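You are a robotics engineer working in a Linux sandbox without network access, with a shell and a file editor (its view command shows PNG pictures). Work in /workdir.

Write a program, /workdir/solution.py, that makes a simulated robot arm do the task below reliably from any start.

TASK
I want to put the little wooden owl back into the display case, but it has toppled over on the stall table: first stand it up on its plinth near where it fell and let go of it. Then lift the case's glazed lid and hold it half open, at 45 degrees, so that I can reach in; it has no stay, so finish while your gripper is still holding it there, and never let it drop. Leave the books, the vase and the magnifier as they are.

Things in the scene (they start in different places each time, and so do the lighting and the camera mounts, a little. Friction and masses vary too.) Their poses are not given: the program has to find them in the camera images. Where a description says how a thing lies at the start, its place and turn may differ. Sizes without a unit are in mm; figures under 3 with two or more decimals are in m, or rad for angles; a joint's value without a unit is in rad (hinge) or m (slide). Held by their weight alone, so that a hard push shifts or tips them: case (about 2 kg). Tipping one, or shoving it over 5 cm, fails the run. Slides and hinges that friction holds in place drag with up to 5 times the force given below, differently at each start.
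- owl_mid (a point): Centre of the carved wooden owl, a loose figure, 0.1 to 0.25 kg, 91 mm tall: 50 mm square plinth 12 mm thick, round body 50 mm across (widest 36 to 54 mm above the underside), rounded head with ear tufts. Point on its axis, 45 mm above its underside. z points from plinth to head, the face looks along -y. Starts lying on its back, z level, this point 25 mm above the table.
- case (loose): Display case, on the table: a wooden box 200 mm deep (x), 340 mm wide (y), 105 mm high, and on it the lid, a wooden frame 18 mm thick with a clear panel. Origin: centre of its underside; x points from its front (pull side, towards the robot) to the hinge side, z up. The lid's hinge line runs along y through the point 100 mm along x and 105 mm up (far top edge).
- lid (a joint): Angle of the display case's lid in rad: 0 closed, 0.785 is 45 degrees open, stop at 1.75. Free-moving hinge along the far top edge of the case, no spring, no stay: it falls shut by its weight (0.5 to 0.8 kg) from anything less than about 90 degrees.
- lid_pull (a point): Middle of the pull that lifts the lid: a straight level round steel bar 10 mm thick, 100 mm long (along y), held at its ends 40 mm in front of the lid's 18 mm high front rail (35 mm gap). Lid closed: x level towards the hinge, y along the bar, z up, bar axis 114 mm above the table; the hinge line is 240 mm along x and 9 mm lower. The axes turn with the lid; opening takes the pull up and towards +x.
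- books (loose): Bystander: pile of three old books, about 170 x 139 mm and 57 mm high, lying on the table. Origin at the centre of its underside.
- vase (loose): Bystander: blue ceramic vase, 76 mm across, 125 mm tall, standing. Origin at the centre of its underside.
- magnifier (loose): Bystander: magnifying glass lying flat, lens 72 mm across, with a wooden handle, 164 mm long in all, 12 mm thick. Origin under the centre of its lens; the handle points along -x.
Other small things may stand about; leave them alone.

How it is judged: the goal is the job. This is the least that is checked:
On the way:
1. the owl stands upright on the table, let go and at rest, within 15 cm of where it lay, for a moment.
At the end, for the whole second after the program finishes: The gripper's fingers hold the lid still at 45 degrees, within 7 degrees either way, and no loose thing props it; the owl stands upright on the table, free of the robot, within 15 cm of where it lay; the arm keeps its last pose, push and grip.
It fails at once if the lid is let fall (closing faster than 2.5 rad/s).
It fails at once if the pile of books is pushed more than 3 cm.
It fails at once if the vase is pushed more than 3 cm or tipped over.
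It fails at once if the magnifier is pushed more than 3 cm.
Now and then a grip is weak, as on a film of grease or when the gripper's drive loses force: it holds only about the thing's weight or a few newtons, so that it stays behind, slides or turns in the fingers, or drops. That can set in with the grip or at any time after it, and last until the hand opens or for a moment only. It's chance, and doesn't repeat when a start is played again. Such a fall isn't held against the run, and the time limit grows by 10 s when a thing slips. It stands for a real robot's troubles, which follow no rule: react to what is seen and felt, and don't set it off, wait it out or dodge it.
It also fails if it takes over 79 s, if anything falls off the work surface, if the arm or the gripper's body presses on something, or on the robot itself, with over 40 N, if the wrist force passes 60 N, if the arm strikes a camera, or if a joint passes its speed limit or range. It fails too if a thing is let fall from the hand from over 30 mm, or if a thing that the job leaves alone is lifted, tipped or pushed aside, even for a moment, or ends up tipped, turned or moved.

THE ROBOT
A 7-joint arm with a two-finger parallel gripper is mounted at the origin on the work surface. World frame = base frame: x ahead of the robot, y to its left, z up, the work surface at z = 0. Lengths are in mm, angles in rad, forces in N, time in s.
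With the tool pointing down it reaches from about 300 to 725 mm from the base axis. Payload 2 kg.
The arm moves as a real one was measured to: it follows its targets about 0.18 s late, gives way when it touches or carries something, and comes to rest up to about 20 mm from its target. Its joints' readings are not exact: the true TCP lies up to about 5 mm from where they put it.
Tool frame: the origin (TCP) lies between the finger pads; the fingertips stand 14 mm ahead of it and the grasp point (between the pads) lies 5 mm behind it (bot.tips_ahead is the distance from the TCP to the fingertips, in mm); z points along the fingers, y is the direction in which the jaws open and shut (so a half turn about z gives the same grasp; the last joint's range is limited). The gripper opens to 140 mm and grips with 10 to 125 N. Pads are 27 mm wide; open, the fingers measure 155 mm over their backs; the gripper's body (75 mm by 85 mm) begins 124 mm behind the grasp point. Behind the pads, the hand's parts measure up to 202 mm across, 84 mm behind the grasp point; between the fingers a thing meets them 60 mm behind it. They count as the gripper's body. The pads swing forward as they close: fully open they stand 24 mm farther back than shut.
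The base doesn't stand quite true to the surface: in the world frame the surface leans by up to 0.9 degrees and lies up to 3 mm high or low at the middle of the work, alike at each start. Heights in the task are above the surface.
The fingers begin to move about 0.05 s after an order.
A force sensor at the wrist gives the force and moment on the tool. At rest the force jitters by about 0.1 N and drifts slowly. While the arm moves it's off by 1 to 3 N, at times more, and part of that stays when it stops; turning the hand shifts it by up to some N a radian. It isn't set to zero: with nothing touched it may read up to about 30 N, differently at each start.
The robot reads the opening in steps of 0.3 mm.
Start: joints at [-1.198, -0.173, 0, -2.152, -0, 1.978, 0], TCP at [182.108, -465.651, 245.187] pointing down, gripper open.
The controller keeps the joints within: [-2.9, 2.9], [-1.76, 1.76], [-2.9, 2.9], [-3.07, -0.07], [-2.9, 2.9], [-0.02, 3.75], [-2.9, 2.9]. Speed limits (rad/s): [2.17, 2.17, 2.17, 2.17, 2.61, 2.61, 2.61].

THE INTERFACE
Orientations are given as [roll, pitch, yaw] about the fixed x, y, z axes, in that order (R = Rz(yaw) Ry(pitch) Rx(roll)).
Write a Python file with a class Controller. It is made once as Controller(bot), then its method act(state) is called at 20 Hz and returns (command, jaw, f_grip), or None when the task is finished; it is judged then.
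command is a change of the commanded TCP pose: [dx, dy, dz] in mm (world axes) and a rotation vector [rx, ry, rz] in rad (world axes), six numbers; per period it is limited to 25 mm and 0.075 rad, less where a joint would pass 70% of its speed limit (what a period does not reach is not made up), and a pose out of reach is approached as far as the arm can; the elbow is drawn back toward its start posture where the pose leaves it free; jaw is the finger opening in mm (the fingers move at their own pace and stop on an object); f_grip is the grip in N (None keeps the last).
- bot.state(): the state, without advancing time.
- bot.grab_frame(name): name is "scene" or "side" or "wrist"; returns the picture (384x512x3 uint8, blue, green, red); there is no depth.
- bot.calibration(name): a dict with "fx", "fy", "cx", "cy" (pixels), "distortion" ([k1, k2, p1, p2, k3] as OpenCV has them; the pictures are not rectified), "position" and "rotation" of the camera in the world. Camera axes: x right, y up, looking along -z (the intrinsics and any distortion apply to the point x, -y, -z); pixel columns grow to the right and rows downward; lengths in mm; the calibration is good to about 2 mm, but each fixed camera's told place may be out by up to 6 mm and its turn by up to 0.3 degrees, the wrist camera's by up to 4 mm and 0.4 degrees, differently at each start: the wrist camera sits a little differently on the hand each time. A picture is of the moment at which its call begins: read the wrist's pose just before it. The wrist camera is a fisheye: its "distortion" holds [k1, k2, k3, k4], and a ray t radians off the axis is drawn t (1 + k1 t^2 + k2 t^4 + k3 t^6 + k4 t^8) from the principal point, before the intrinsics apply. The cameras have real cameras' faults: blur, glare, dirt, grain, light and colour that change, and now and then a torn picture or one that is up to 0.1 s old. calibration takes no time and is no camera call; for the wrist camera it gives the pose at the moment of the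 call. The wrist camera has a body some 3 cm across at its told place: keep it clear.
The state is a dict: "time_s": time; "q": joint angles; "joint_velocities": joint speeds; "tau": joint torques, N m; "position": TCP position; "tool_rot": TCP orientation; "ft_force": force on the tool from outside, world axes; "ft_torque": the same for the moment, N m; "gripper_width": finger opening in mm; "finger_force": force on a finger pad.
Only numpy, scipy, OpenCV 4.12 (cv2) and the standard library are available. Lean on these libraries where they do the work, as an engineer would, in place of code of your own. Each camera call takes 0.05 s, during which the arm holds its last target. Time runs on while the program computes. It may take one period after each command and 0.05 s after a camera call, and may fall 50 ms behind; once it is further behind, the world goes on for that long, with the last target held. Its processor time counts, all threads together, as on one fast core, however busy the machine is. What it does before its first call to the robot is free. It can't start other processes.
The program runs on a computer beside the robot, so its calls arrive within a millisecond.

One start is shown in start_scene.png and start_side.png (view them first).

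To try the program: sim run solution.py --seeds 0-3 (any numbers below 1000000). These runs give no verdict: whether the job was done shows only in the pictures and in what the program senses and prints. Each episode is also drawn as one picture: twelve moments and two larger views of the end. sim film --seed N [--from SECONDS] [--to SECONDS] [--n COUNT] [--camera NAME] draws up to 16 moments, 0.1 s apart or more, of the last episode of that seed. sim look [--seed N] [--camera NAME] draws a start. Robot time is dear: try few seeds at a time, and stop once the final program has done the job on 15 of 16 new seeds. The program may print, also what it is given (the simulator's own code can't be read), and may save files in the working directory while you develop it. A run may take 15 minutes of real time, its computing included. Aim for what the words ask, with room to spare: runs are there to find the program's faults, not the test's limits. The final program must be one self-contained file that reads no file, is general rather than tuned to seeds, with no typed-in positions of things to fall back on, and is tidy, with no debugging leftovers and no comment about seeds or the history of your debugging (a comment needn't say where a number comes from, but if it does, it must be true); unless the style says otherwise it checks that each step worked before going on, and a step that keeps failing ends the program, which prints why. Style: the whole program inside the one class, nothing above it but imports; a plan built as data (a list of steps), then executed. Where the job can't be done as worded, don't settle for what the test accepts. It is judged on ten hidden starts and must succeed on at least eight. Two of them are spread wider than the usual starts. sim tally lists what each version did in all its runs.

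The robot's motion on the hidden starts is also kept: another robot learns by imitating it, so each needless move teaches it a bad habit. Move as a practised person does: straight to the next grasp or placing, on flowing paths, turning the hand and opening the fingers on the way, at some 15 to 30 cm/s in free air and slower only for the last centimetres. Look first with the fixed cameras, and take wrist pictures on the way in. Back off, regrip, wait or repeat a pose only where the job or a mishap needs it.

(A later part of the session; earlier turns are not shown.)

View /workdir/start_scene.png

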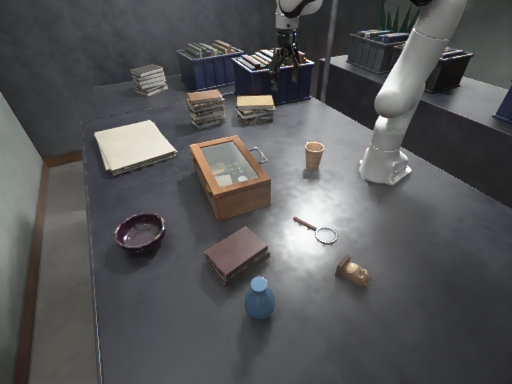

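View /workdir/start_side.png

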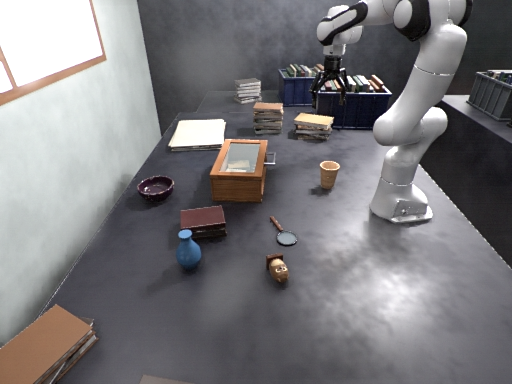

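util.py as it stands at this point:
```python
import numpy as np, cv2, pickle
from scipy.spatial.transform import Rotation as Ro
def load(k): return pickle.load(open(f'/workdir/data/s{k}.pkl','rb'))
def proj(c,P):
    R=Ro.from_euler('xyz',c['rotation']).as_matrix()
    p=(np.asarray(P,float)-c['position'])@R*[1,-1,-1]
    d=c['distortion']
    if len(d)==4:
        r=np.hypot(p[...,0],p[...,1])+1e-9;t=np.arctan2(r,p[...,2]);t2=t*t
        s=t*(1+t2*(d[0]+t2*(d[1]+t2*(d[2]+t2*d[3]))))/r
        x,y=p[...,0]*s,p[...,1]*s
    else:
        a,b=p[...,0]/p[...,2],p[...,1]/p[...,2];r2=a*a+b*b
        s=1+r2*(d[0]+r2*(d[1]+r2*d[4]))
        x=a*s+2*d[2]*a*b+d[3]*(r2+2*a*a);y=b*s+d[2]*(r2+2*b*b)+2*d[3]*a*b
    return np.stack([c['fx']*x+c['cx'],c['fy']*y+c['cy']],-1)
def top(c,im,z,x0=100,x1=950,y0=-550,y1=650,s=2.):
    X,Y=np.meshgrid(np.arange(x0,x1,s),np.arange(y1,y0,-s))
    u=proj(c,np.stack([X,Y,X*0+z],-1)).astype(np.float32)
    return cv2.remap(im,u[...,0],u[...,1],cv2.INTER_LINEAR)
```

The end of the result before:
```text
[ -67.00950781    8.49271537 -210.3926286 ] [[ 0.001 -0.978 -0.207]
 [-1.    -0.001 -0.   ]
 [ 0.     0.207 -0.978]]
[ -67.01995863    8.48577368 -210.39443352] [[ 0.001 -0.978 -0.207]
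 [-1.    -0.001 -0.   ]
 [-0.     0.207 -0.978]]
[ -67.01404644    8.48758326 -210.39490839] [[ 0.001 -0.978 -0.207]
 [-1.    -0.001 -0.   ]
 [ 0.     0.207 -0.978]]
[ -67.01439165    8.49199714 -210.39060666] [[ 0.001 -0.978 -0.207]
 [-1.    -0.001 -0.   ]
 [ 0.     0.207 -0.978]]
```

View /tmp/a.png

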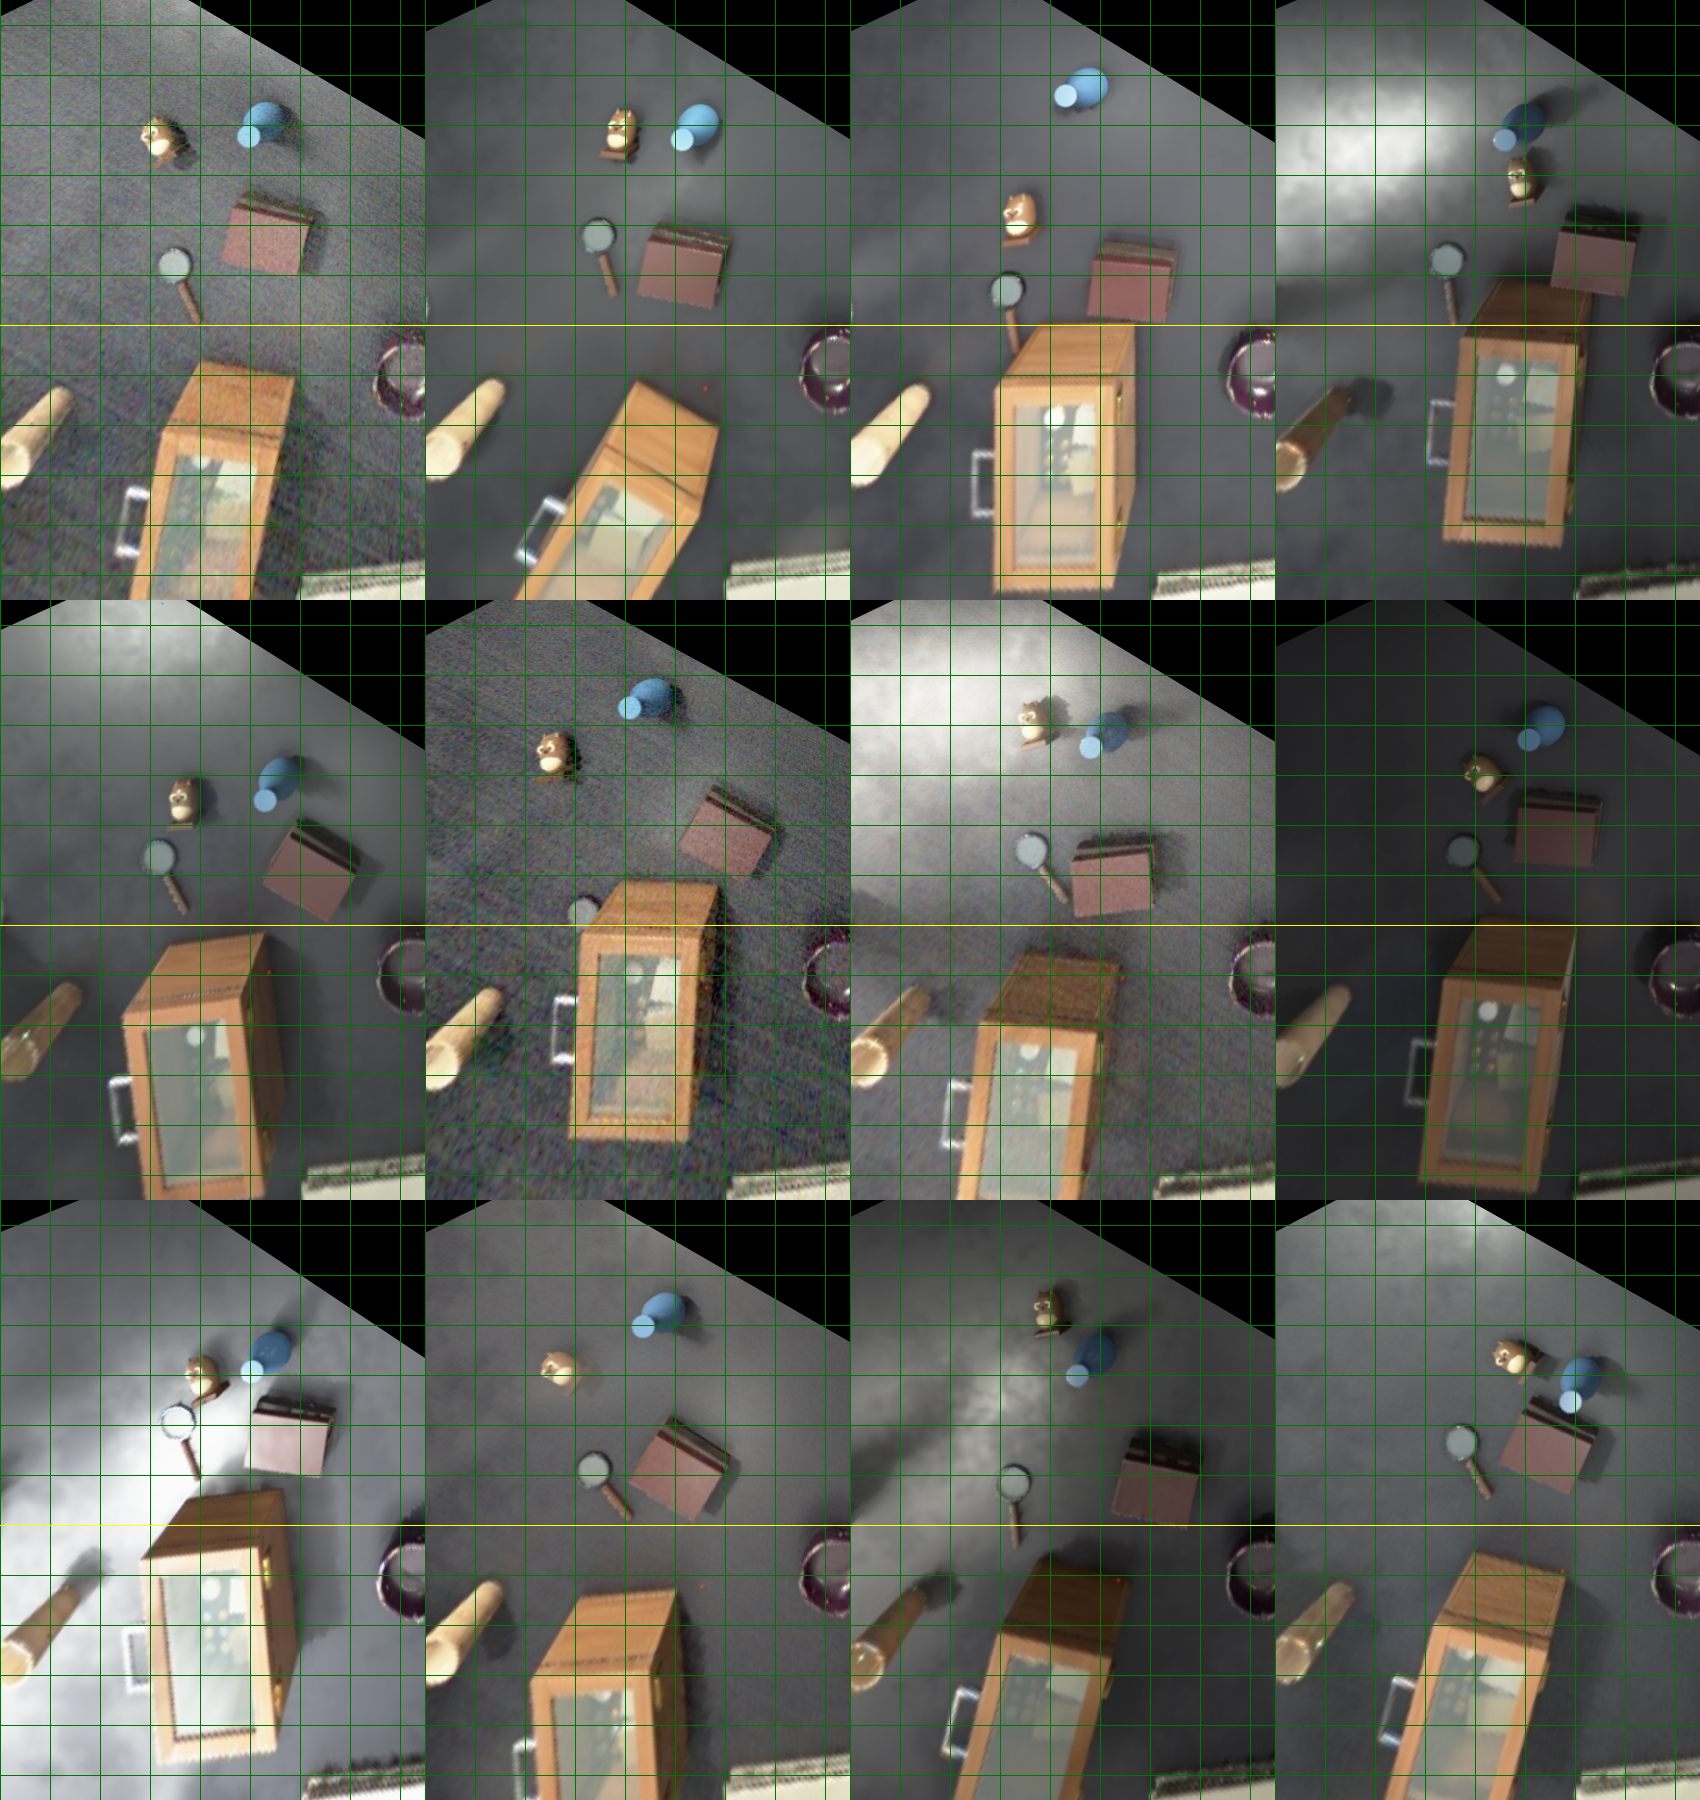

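```bash
cd /workdir; mkdir -p logs; cat > probe2.py <<'E'
import numpy as np, cv2, pickle
from scipy.spatial.transform import Rotation as Ro, Slerp
def ori(yaw,tilt):  # tool x along yaw, pitched about tool y
    return Ro.from_euler('z',yaw,degrees=True)*Ro.from_euler('x',np.pi)*Ro.from_euler('y',tilt,degrees=True)
class Controller:
    def __init__(s,bot):
        s.bot=bot; s.log=[]; s.fr=[]; s.g=s.run()
    def snap(s,names=('wrist',)):
        for n in names:
            st=s.bot.state();c=s.bot.calibration(n);s.fr.append((n,st,c,s.bot.grab_frame(n)))
    def go(s,p,R,T,jaw,hold=1.0):
        p0,R0=s.p,s.R;n=int(T*20);sl=Slerp([0,1],Ro.concatenate([R0,R]))
        for i in range(1,n+1+int(hold*20)):
            u=min(1,i/n);u=u*u*(3-2*u)
            pn=p0+(np.array(p)-p0)*u;Rn=sl(u)
            c=np.r_[pn-s.p,(Rn*s.R.inv()).as_rotvec()];s.p,s.R=pn,Rn
            yield c,jaw,20
    def run(s):
        st=s.bot.state();s.p=st['position'].copy();s.R=Ro.from_euler('xyz',st['tool_rot'])
        yield from s.go([400,-330,250],ori(-90,0),1.5,40); s.snap()
        yield from s.go([470,-260,190],ori(-118,0),1.0,40); s.snap(('wrist','scene','side'))
        yield from s.go([480,250,220],ori(-90,0),2.5,85); s.snap()
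        yield from s.go([490,380,110],ori(-92,0),1.5,85); s.snap(('wrist','scene','side'))
        yield from s.go([480,440,110],ori(-92,40),1.5,85); s.snap(('wrist','scene','side'))
        yield from s.go([470,380,130],ori(-92,-50),2,50); s.snap(('wrist','scene','side'))
        pickle.dump((s.log,s.fr),open('logs/p2.pkl','wb'))
    def act(s,st):
        c=next(s.g,None)
        s.log.append((st,s.p.copy(),s.R.as_quat()))
        return c
E
sim run probe2.py --seeds 1; python3 -c "
from util import *
log,fr=pickle.load(open('logs/p2.pkl','rb'))
np.set_printoptions(precision=2,suppress=True,linewidth=200)
for st,p,q in log[::4]:
    print(round(st['time_s'],2),p.round(),(st['position']-p).round(1),np.degrees((Ro.from_euler('xyz',st['tool_rot'])*Ro.from_quat(q).inv()).as_rotvec()).round(1),st['q'],st['ft_force'].round(1),round(st['gripper_width']))
im=[f[3] for f in fr]; im+= [im[0]*0]*2
cv2.imwrite('/tmp/a.png',np.vstack([np.hstack(im[i*4:i*4+4]) for i in range(4)]))
"
```

View /tmp/a.png

```text
seed 1: ran (18.0 s)
  peaks (forces smoothed over 0.04 s; joint_speed as a share of its limit): {'wrist_N': 6.24, 'joint_speed': 0.74}
seed 1 drawn, picture: /workdir/pics/film_13_1.png
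1 run
0.0 [ 183. -465.  243.] [-0.7 -0.4 -0. ] [0.  0.  0.1] [-1.2  -0.17  0.   -2.15  0.    1.98 -0.  ] [ 1.3 -8.3 -3.8] 140
0.2 [ 198. -455.  243.] [-16.1 -10.   -0.6] [0.  0.  1.6] [-1.2  -0.17  0.   -2.15 -0.    1.98 -0.  ] [ 1.1 -8.4 -4.2] 105
0.4 [ 229. -436.  244.] [-39.5 -26.2  -1.6] [0.  0.1 4. ] [-1.19 -0.17  0.01 -2.15  0.    1.98  0.03] [ 0.1 -9.1 -3. ] 55
0.6 [ 269. -411.  246.] [-48.8 -37.3  -3.1] [-0.   0.3  5.4] [-1.17 -0.17  0.05 -2.15  0.    1.98  0.14] [ 0.5 -8.3 -3.7] 40
0.8 [ 313. -384.  247.] [-48.5 -40.   -4.8] [-0.   0.5  6.1] [-1.13 -0.17  0.11 -2.15  0.01  1.98  0.29] [ 0.6 -9.5 -3.6] 40
1.0 [ 353. -359.  248.] [-45.8 -35.   -6.5] [-0.1  0.6  5.9] [-1.08 -0.17  0.17 -2.15  0.02  1.98  0.46] [ 1.  -9.2 -2.6] 40
1.2 [ 384. -340.  249.] [-39.5 -24.7  -6.1] [-0.4  0.7  5. ] [-1.03 -0.17  0.21 -2.15  0.02  1.98  0.62] [ 0.9 -8.5 -4.7] 40
1.4 [ 399. -330.  250.] [-24.7 -12.2  -2.3] [-1.   0.4  3.4] [-0.99 -0.16  0.24 -2.13  0.02  1.98  0.75] [ 1.6 -7.7 -4. ] 40
1.6 [ 400. -330.  250.] [-7.  -1.3 -1.5] [-1.   0.1  1.7] [-0.96 -0.15  0.25 -2.11  0.02  1.98  0.83] [ 0.4 -7.3 -4.5] 40
1.8 [ 400. -330.  250.] [-3.  -0.4 -2.7] [-0.8  0.1  1.2] [-0.95 -0.14  0.25 -2.1   0.02  1.98  0.84] [ 0.1 -8.5 -3.5] 40
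2.0 [ 400. -330.  250.] [-3.4 -1.7 -2.9] [-0.7  0.   1.1] [-0.94 -0.13  0.23 -2.1   0.02  1.98  0.84] [ 0.2 -8.8 -3.7] 40
2.2 [ 400. -330.  250.] [-3.1 -1.4 -2.7] [-0.6 -0.1  1. ] [-0.92 -0.13  0.22 -2.1   0.02  1.98  0.84] [ 0.3 -8.6 -4.1] 40
2.4 [ 400. -330.  250.] [-2.6 -0.8 -2.5] [-0.5 -0.2  1. ] [-0.9  -0.13  0.2  -2.1   0.02  1.98  0.84] [ 0.2 -8.8 -3.6] 40
2.65 [ 404. -326.  246.] [-6.5 -4.7  1.3] [-0.4 -0.3  2.7] [-0.89 -0.13  0.19 -2.1   0.02  1.98  0.84] [ 0.1 -8.6 -3.7] 40
2.85 [ 420. -310.  233.] [-19.6 -16.9  13. ] [-0.3 -0.2  7.3] [-0.88 -0.13  0.18 -2.1   0.02  1.98  0.88] [-0.1 -9.5 -3.3] 40
3.05 [ 440. -290.  216.] [-29.4 -22.6  22.4] [ 0.4  0.3 10.1] [-0.84 -0.11  0.18 -2.1   0.02  1.98  1.01] [ -1.1 -10.6  -4.5] 40
3.25 [ 459. -271.  199.] [-25.8 -20.4  23.4] [0.7 0.4 9.9] [-0.8  -0.08  0.2  -2.1   0.02  2.01  1.2 ] [-0.2 -8.  -4.8] 40
3.45 [ 469. -261.  190.] [-15.7 -10.   14.2] [0.9 0.6 6.6] [-0.77 -0.04  0.22 -2.11  0.02  2.05  1.39] [-0.9 -8.5 -3.2] 40
3.65 [ 470. -260.  190.] [-4.6  2.1  2.3] [1.  0.9 2.2] [-0.74 -0.02  0.23 -2.11  0.01  2.07  1.5 ] [-0.9 -8.5 -5.3] 40
3.85 [ 470. -260.  190.] [-2.8  4.5 -0.3] [1.  1.  1.2] [-0.73 -0.01  0.22 -2.11  0.01  2.07  1.53] [-1.3 -8.5 -4. ] 40
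4.05 [ 470. -260.  190.] [-3.6  2.9 -0.3] [1.  1.  0.9] [-0.72 -0.01  0.21 -2.11  0.01  2.07  1.53] [-1.6 -8.7 -3.8] 40
4.25 [ 470. -260.  190.] [-3.6  2.8 -0.2] [1.1 1.  0.9] [-0.71 -0.01  0.2  -2.11  0.01  2.07  1.53] [-1.5 -9.  -4.1] 40
4.45 [ 470. -260.  190.] [-3.5  3.1 -0.2] [1.1 1.  0.9] [-0.69 -0.01  0.18 -2.11  0.01  2.07  1.53] [-1.7 -8.9 -4. ] 40
4.8 [ 470. -255.  190.] [-3.5 -2.2 -0.5] [1.1 1.  0.6] [-0.68 -0.01  0.17 -2.11  0.01  2.07  1.53] [-1.6 -8.8 -3.8] 50
5.0 [ 471. -233.  192.] [ -2.6 -21.6  -1.8] [ 1.   1.  -0.4] [-0.67 -0.01  0.16 -2.11  0.01  2.07  1.53] [ -2.2 -10.   -3.4] 85
5.2 [ 471. -197.  194.] [  1.5 -42.4  -5.3] [ 1.1  1.2 -1.3] [-0.64 -0.01  0.16 -2.11  0.01  2.07  1.54] [-1.7 -9.8 -3.7] 85
5.4 [ 472. -150.  196.] [  3.7 -58.1  -7.7] [ 0.8  1.6 -2. ] [-0.59 -0.04  0.17 -2.15  0.01  2.07  1.57] [ -1.7 -10.5  -5. ] 85
5.6 [473. -95. 200.] [  5.1 -67.6  -7.1] [ 0.2  1.7 -2.3] [-0.53 -0.09  0.2  -2.19  0.01  2.07  1.6 ] [-0.7 -8.5 -4.6] 85
5.8 [474. -36. 203.] [  6.  -71.5  -6.4] [-0.1  1.4 -2.6] [-0.46 -0.14  0.24 -2.23  0.03  2.07  1.65] [-0.5 -9.1 -4.2] 85
6.0 [476.  26. 207.] [  6.1 -72.3  -6.2] [-0.3  1.1 -2.7] [-0.39 -0.18  0.28 -2.26  0.05  2.07  1.7 ] [ -1.9 -10.6  -3. ] 85
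6.2 [477.  85. 210.] [  5.8 -70.1  -6.3] [-0.5  0.6 -2.6] [-0.31 -0.19  0.33 -2.27  0.06  2.07  1.76] [-1.  -7.9 -3.1] 85
6.4 [478. 140. 214.] [  0.2 -66.2  -8.9] [-0.9  0.4 -2.4] [-0.23 -0.2   0.37 -2.27  0.07  2.07  1.82] [ 0.1 -7.1 -3.6] 85
6.6 [479. 187. 216.] [ -3.7 -58.9  -6. ] [-0.9 -0.5 -2.1] [-0.15 -0.19  0.41 -2.25  0.07  2.07  1.88] [-0.8 -8.5 -4.6] 85
6.8 [479. 223. 218.] [ -4.9 -44.5  -3.2] [-0.2 -1.  -1.5] [-0.08 -0.16  0.43 -2.2   0.06  2.07  1.94] [-1.2 -7.7 -5.5] 85
7.0 [480. 245. 220.] [ -5.  -28.3  -2.9] [ 0.1 -0.8 -0.7] [-0.02 -0.11  0.44 -2.15  0.05  2.06  1.98] [-0.4 -8.7 -3.9] 85
7.2 [480. 250. 220.] [-3.9 -8.3 -3.1] [ 0.3 -0.6  0.4] [ 0.02 -0.07  0.44 -2.11  0.03  2.05  2.01] [-0.5 -7.8 -4.3] 85
7.4 [480. 250. 220.] [-2.8  1.7 -3.5] [ 0.4 -0.4  0.9] [ 0.05 -0.05  0.42 -2.08  0.02  2.05  2.02] [ 0.2 -8.7 -3.8] 85
7.6 [480. 250. 220.] [-1.3  0.5 -3.5] [ 0.4 -0.3  0.8] [ 0.08 -0.04  0.39 -2.08  0.02  2.05  2.02] [ 0.2 -8.9 -3.9] 85
7.8 [480. 250. 220.] [-1.1  0.  -3.3] [ 0.4 -0.3  0.8] [ 0.11 -0.04  0.37 -2.08  0.02  2.05  2.02] [ 0.2 -8.9 -3.5] 85
8.0 [480. 250. 220.] [-1.3  0.4 -3.1] [ 0.4 -0.3  0.9] [ 0.13 -0.04  0.34 -2.08  0.02  2.05  2.02] [ 0.3 -8.8 -3.6] 85
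8.2 [480. 250. 220.] [-1.4 -0.  -2.7] [ 0.4 -0.3  0.9] [ 0.16 -0.04  0.32 -2.08  0.02  2.05  2.02] [ 0.4 -8.7 -3.8] 85
8.45 [481. 260. 212.] [-2.3 -9.   4.8] [ 0.4 -0.3  1.1] [ 0.18 -0.04  0.3  -2.08  0.02  2.05  2.02] [ 0.6 -9.  -3.7] 85
8.65 [482. 278. 196.] [ -6.2 -22.7  16.2] [0.2 0.1 1.2] [ 0.2  -0.03  0.28 -2.08  0.01  2.05  2.04] [-0.  -9.2 -3.4] 85
8.85 [484. 302. 176.] [-12.7 -32.7  24.3] [-0.3  0.9  1.3] [ 0.24  0.    0.28 -2.06  0.    2.05  2.08] [  0.4 -10.1  -3.2] 85
9.05 [486. 328. 154.] [-14.4 -35.8  26.9] [-0.5  1.   1.4] [ 0.28  0.06  0.28 -2.05 -0.02  2.09  2.13] [ 1.2 -9.1 -4.2] 85
9.25 [488. 352. 134.] [-14.8 -34.6  24.6] [-0.5  1.1  1.4] [ 0.33  0.13  0.27 -2.02 -0.04  2.12  2.19] [ 0.9 -8.6 -3.1] 85
9.45 [489. 370. 118.] [-14.7 -28.8  18.9] [-0.5  1.3  1.3] [ 0.37  0.2   0.26 -1.98 -0.06  2.15  2.24] [-0.4 -7.8 -4.1] 85
9.65 [490. 380. 110.] [-13.8 -18.3   9.3] [-0.6  1.4  1.1] [ 0.41  0.26  0.25 -1.94 -0.07  2.17  2.28] [ 0.4 -9.1 -4. ] 85
9.85 [490. 380. 110.] [-12.3  -7.1  -1. ] [-0.6  1.6  1. ] [ 0.44  0.3   0.23 -1.92 -0.07  2.18  2.3 ] [ 0.2 -8.5 -3.8] 85
10.05 [490. 380. 110.] [-9.6 -5.4 -2.9] [-0.7  1.5  1. ] [ 0.46  0.31  0.21 -1.91 -0.07  2.18  2.3 ] [ 0.7 -8.6 -3.4] 85
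10.25 [490. 380. 110.] [-7.4 -6.1 -2.1] [-0.9  1.2  0.9] [ 0.48  0.31  0.2  -1.9  -0.07  2.18  2.3 ] [ 0.4 -8.8 -3.5] 85
10.45 [490. 380. 110.] [-6.7 -6.7 -2.2] [-1.1  1.1  0.9] [ 0.49  0.31  0.18 -1.9  -0.07  2.18  2.3 ] [ 0.2 -8.7 -3.4] 85
10.65 [490. 380. 110.] [-6.2 -7.2 -2.4] [-1.3  1.   0.9] [ 0.5   0.31  0.17 -1.9  -0.07  2.18  2.3 ] [ 0.2 -8.7 -3.8] 85
11.0 [490. 382. 110.] [-5.2 -9.6 -2.6] [-0.4  0.8  0.9] [ 0.52  0.31  0.15 -1.9  -0.07  2.18  2.3 ] [ 0.2 -8.8 -3.7] 85
11.2 [489. 388. 110.] [ -3.5 -13.4  -1.7] [4.  0.4 0.9] [ 0.53  0.31  0.14 -1.9  -0.07  2.18  2.3 ] [ 0.1 -9.2 -3.2] 85
11.4 [487. 398. 110.] [ -4.9 -17.4  -0.3] [7.8 0.3 0.9] [ 0.58  0.34  0.13 -1.84 -0.11  2.12  2.35] [ 0.8 -9.6 -4.5] 85
11.6 [485. 410. 110.] [ -9.2 -20.5   1.9] [9.4 0.5 0.9] [ 0.65  0.42  0.11 -1.71 -0.18  1.98  2.43] [-0.9 -8.5 -3.2] 85
11.8 [483. 422. 110.] [-11.5 -21.9   3.6] [9.7 0.9 1. ] [ 0.74  0.54  0.08 -1.52 -0.24  1.8   2.49] [ 0.5 -7.2 -2.5] 85
12.0 [481. 432. 110.] [-11.8 -21.8   3.5] [8.6 1.3 1. ] [ 0.83  0.7   0.05 -1.26 -0.29  1.59  2.51] [ 1.5 -7.5 -2. ] 85
12.2 [480. 438. 110.] [-16.5 -26.3  -7.7] [5.9 2.3 0.5] [ 0.88  0.89  0.02 -1.01 -0.32  1.4   2.51] [ 0.2 -5.4 -0.8] 85
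12.4 [480. 440. 110.] [-16.4 -36.1 -25.3] [ 1.7  2.7 -1. ] [ 0.92  1.06 -0.03 -0.77 -0.32  1.26  2.5 ] [-0.3 -8.  -4.6] 85
12.6 [480. 440. 110.] [  1.6 -21.5 -15.2] [ 3.1 -0.2 -0.7] [ 0.95  1.16 -0.11 -0.58 -0.29  1.21  2.47] [ 0.6 -5.6 -1.5] 85
12.8 [480. 440. 110.] [  1.6 -11.6  -1.6] [ 4.4 -1.  -0.4] [ 0.97  1.16 -0.15 -0.53 -0.25  1.2   2.46] [ 0.  -6.6 -1.4] 85
13.0 [480. 440. 110.] [  1.4 -10.9  -1.8] [ 4.4 -1.1 -0.4] [ 0.98  1.16 -0.17 -0.52 -0.23  1.2   2.46] [ 0.1 -7.  -1.8] 85
13.2 [480. 440. 110.] [  1.5 -12.4  -4. ] [ 4.3 -0.9 -0.5] [ 0.98  1.17 -0.19 -0.52 -0.22  1.2   2.45] [ 0.  -6.7 -2.1] 85
13.4 [480. 440. 110.] [  1.4 -12.4  -4. ] [ 4.1 -0.9 -0.6] [ 0.99  1.17 -0.2  -0.52 -0.21  1.2   2.45] [ 0.1 -6.6 -2.1] 85
13.75 [480. 437. 111.] [ 2.  -9.3 -4.9] [ 0.4 -0.8 -0.5] [ 0.99  1.17 -0.21 -0.53 -0.2   1.2   2.45] [ 0.1 -7.1 -1.5] 51
13.95 [479. 432. 113.] [ 17.2   5.  -12.5] [-4.7 -1.9  0.7] [ 0.99  1.1  -0.21 -0.66 -0.2   1.32  2.45] [-1.2 -6.6 -5.7] 50
14.15 [478. 425. 115.] [48.5 44.8 20.4] [-6.3 -6.1  1.7] [ 0.99  0.94 -0.21 -0.83 -0.18  1.51  2.45] [ 1.6 -6.8 -3.8] 50
14.35 [476. 417. 118.] [85.3 91.1 99.1] [ -4.6 -11.8   0.3] [ 0.97  0.72 -0.21 -1.01 -0.13  1.74  2.44] [-1.3 -7.2 -2.1] 50
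14.55 [475. 408. 121.] [123.4 116.9 183. ] [ -2.1 -16.4  -1.1] [ 0.9   0.51 -0.19 -1.21 -0.03  2.    2.36] [-1.6 -7.1 -2.5] 50
14.75 [473. 399. 124.] [147.6 113.5 229.7] [ -1.1 -18.1  -1.8] [ 0.79  0.33 -0.15 -1.44  0.17  2.24  2.16] [ 0.6 -9.6 -2.4] 50
14.95 [472. 391. 126.] [138.9  90.6 195.8] [ -2.7 -14.8  -1.1] [ 0.68  0.22 -0.11 -1.71  0.48  2.4   1.84] [ -0.3 -11.2  -3.2] 50
15.15 [471. 385. 128.] [81.6 46.5 75.3] [-7.  -5.6  0.4] [ 0.6   0.18 -0.1  -2.02  0.84  2.44  1.48] [  2.3 -10.6  -5.4] 50
15.35 [470. 381. 130.] [ 16.1  -4.2 -24.4] [-9.1  1.   0.4] [ 0.53  0.18 -0.09 -2.26  1.12  2.44  1.15] [ -1.2 -13.1 -11. ] 50
15.55 [470. 380. 130.] [  8.1 -12.9 -25.9] [-5.1  1.  -0.3] [ 0.48  0.17 -0.09 -2.32  1.27  2.39  0.99] [ -0.9 -10.1  -7.6] 50
15.75 [470. 380. 130.] [ 10.3 -12.9 -14.8] [-2.7  0.5 -0.5] [ 0.46  0.15 -0.09 -2.33  1.31  2.36  0.95] [-0.  -9.6 -7.9] 50
15.95 [470. 380. 130.] [  8.7  -9.6 -12.5] [-2.4  0.4 -0.4] [ 0.45  0.15 -0.08 -2.33  1.31  2.36  0.95] [-0.  -9.9 -7.1] 50
16.15 [470. 380. 130.] [  7.5  -8.4 -12.5] [-2.3  0.5 -0.2] [ 0.45  0.15 -0.07 -2.33  1.31  2.36  0.95] [-0.  -9.8 -7.2] 50
16.35 [470. 380. 130.] [  7.8  -8.7 -12.4] [-2.3  0.5 -0.3] [ 0.44  0.15 -0.06 -2.33  1.31  2.36  0.95] [-0.2 -9.9 -7.2] 50
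```

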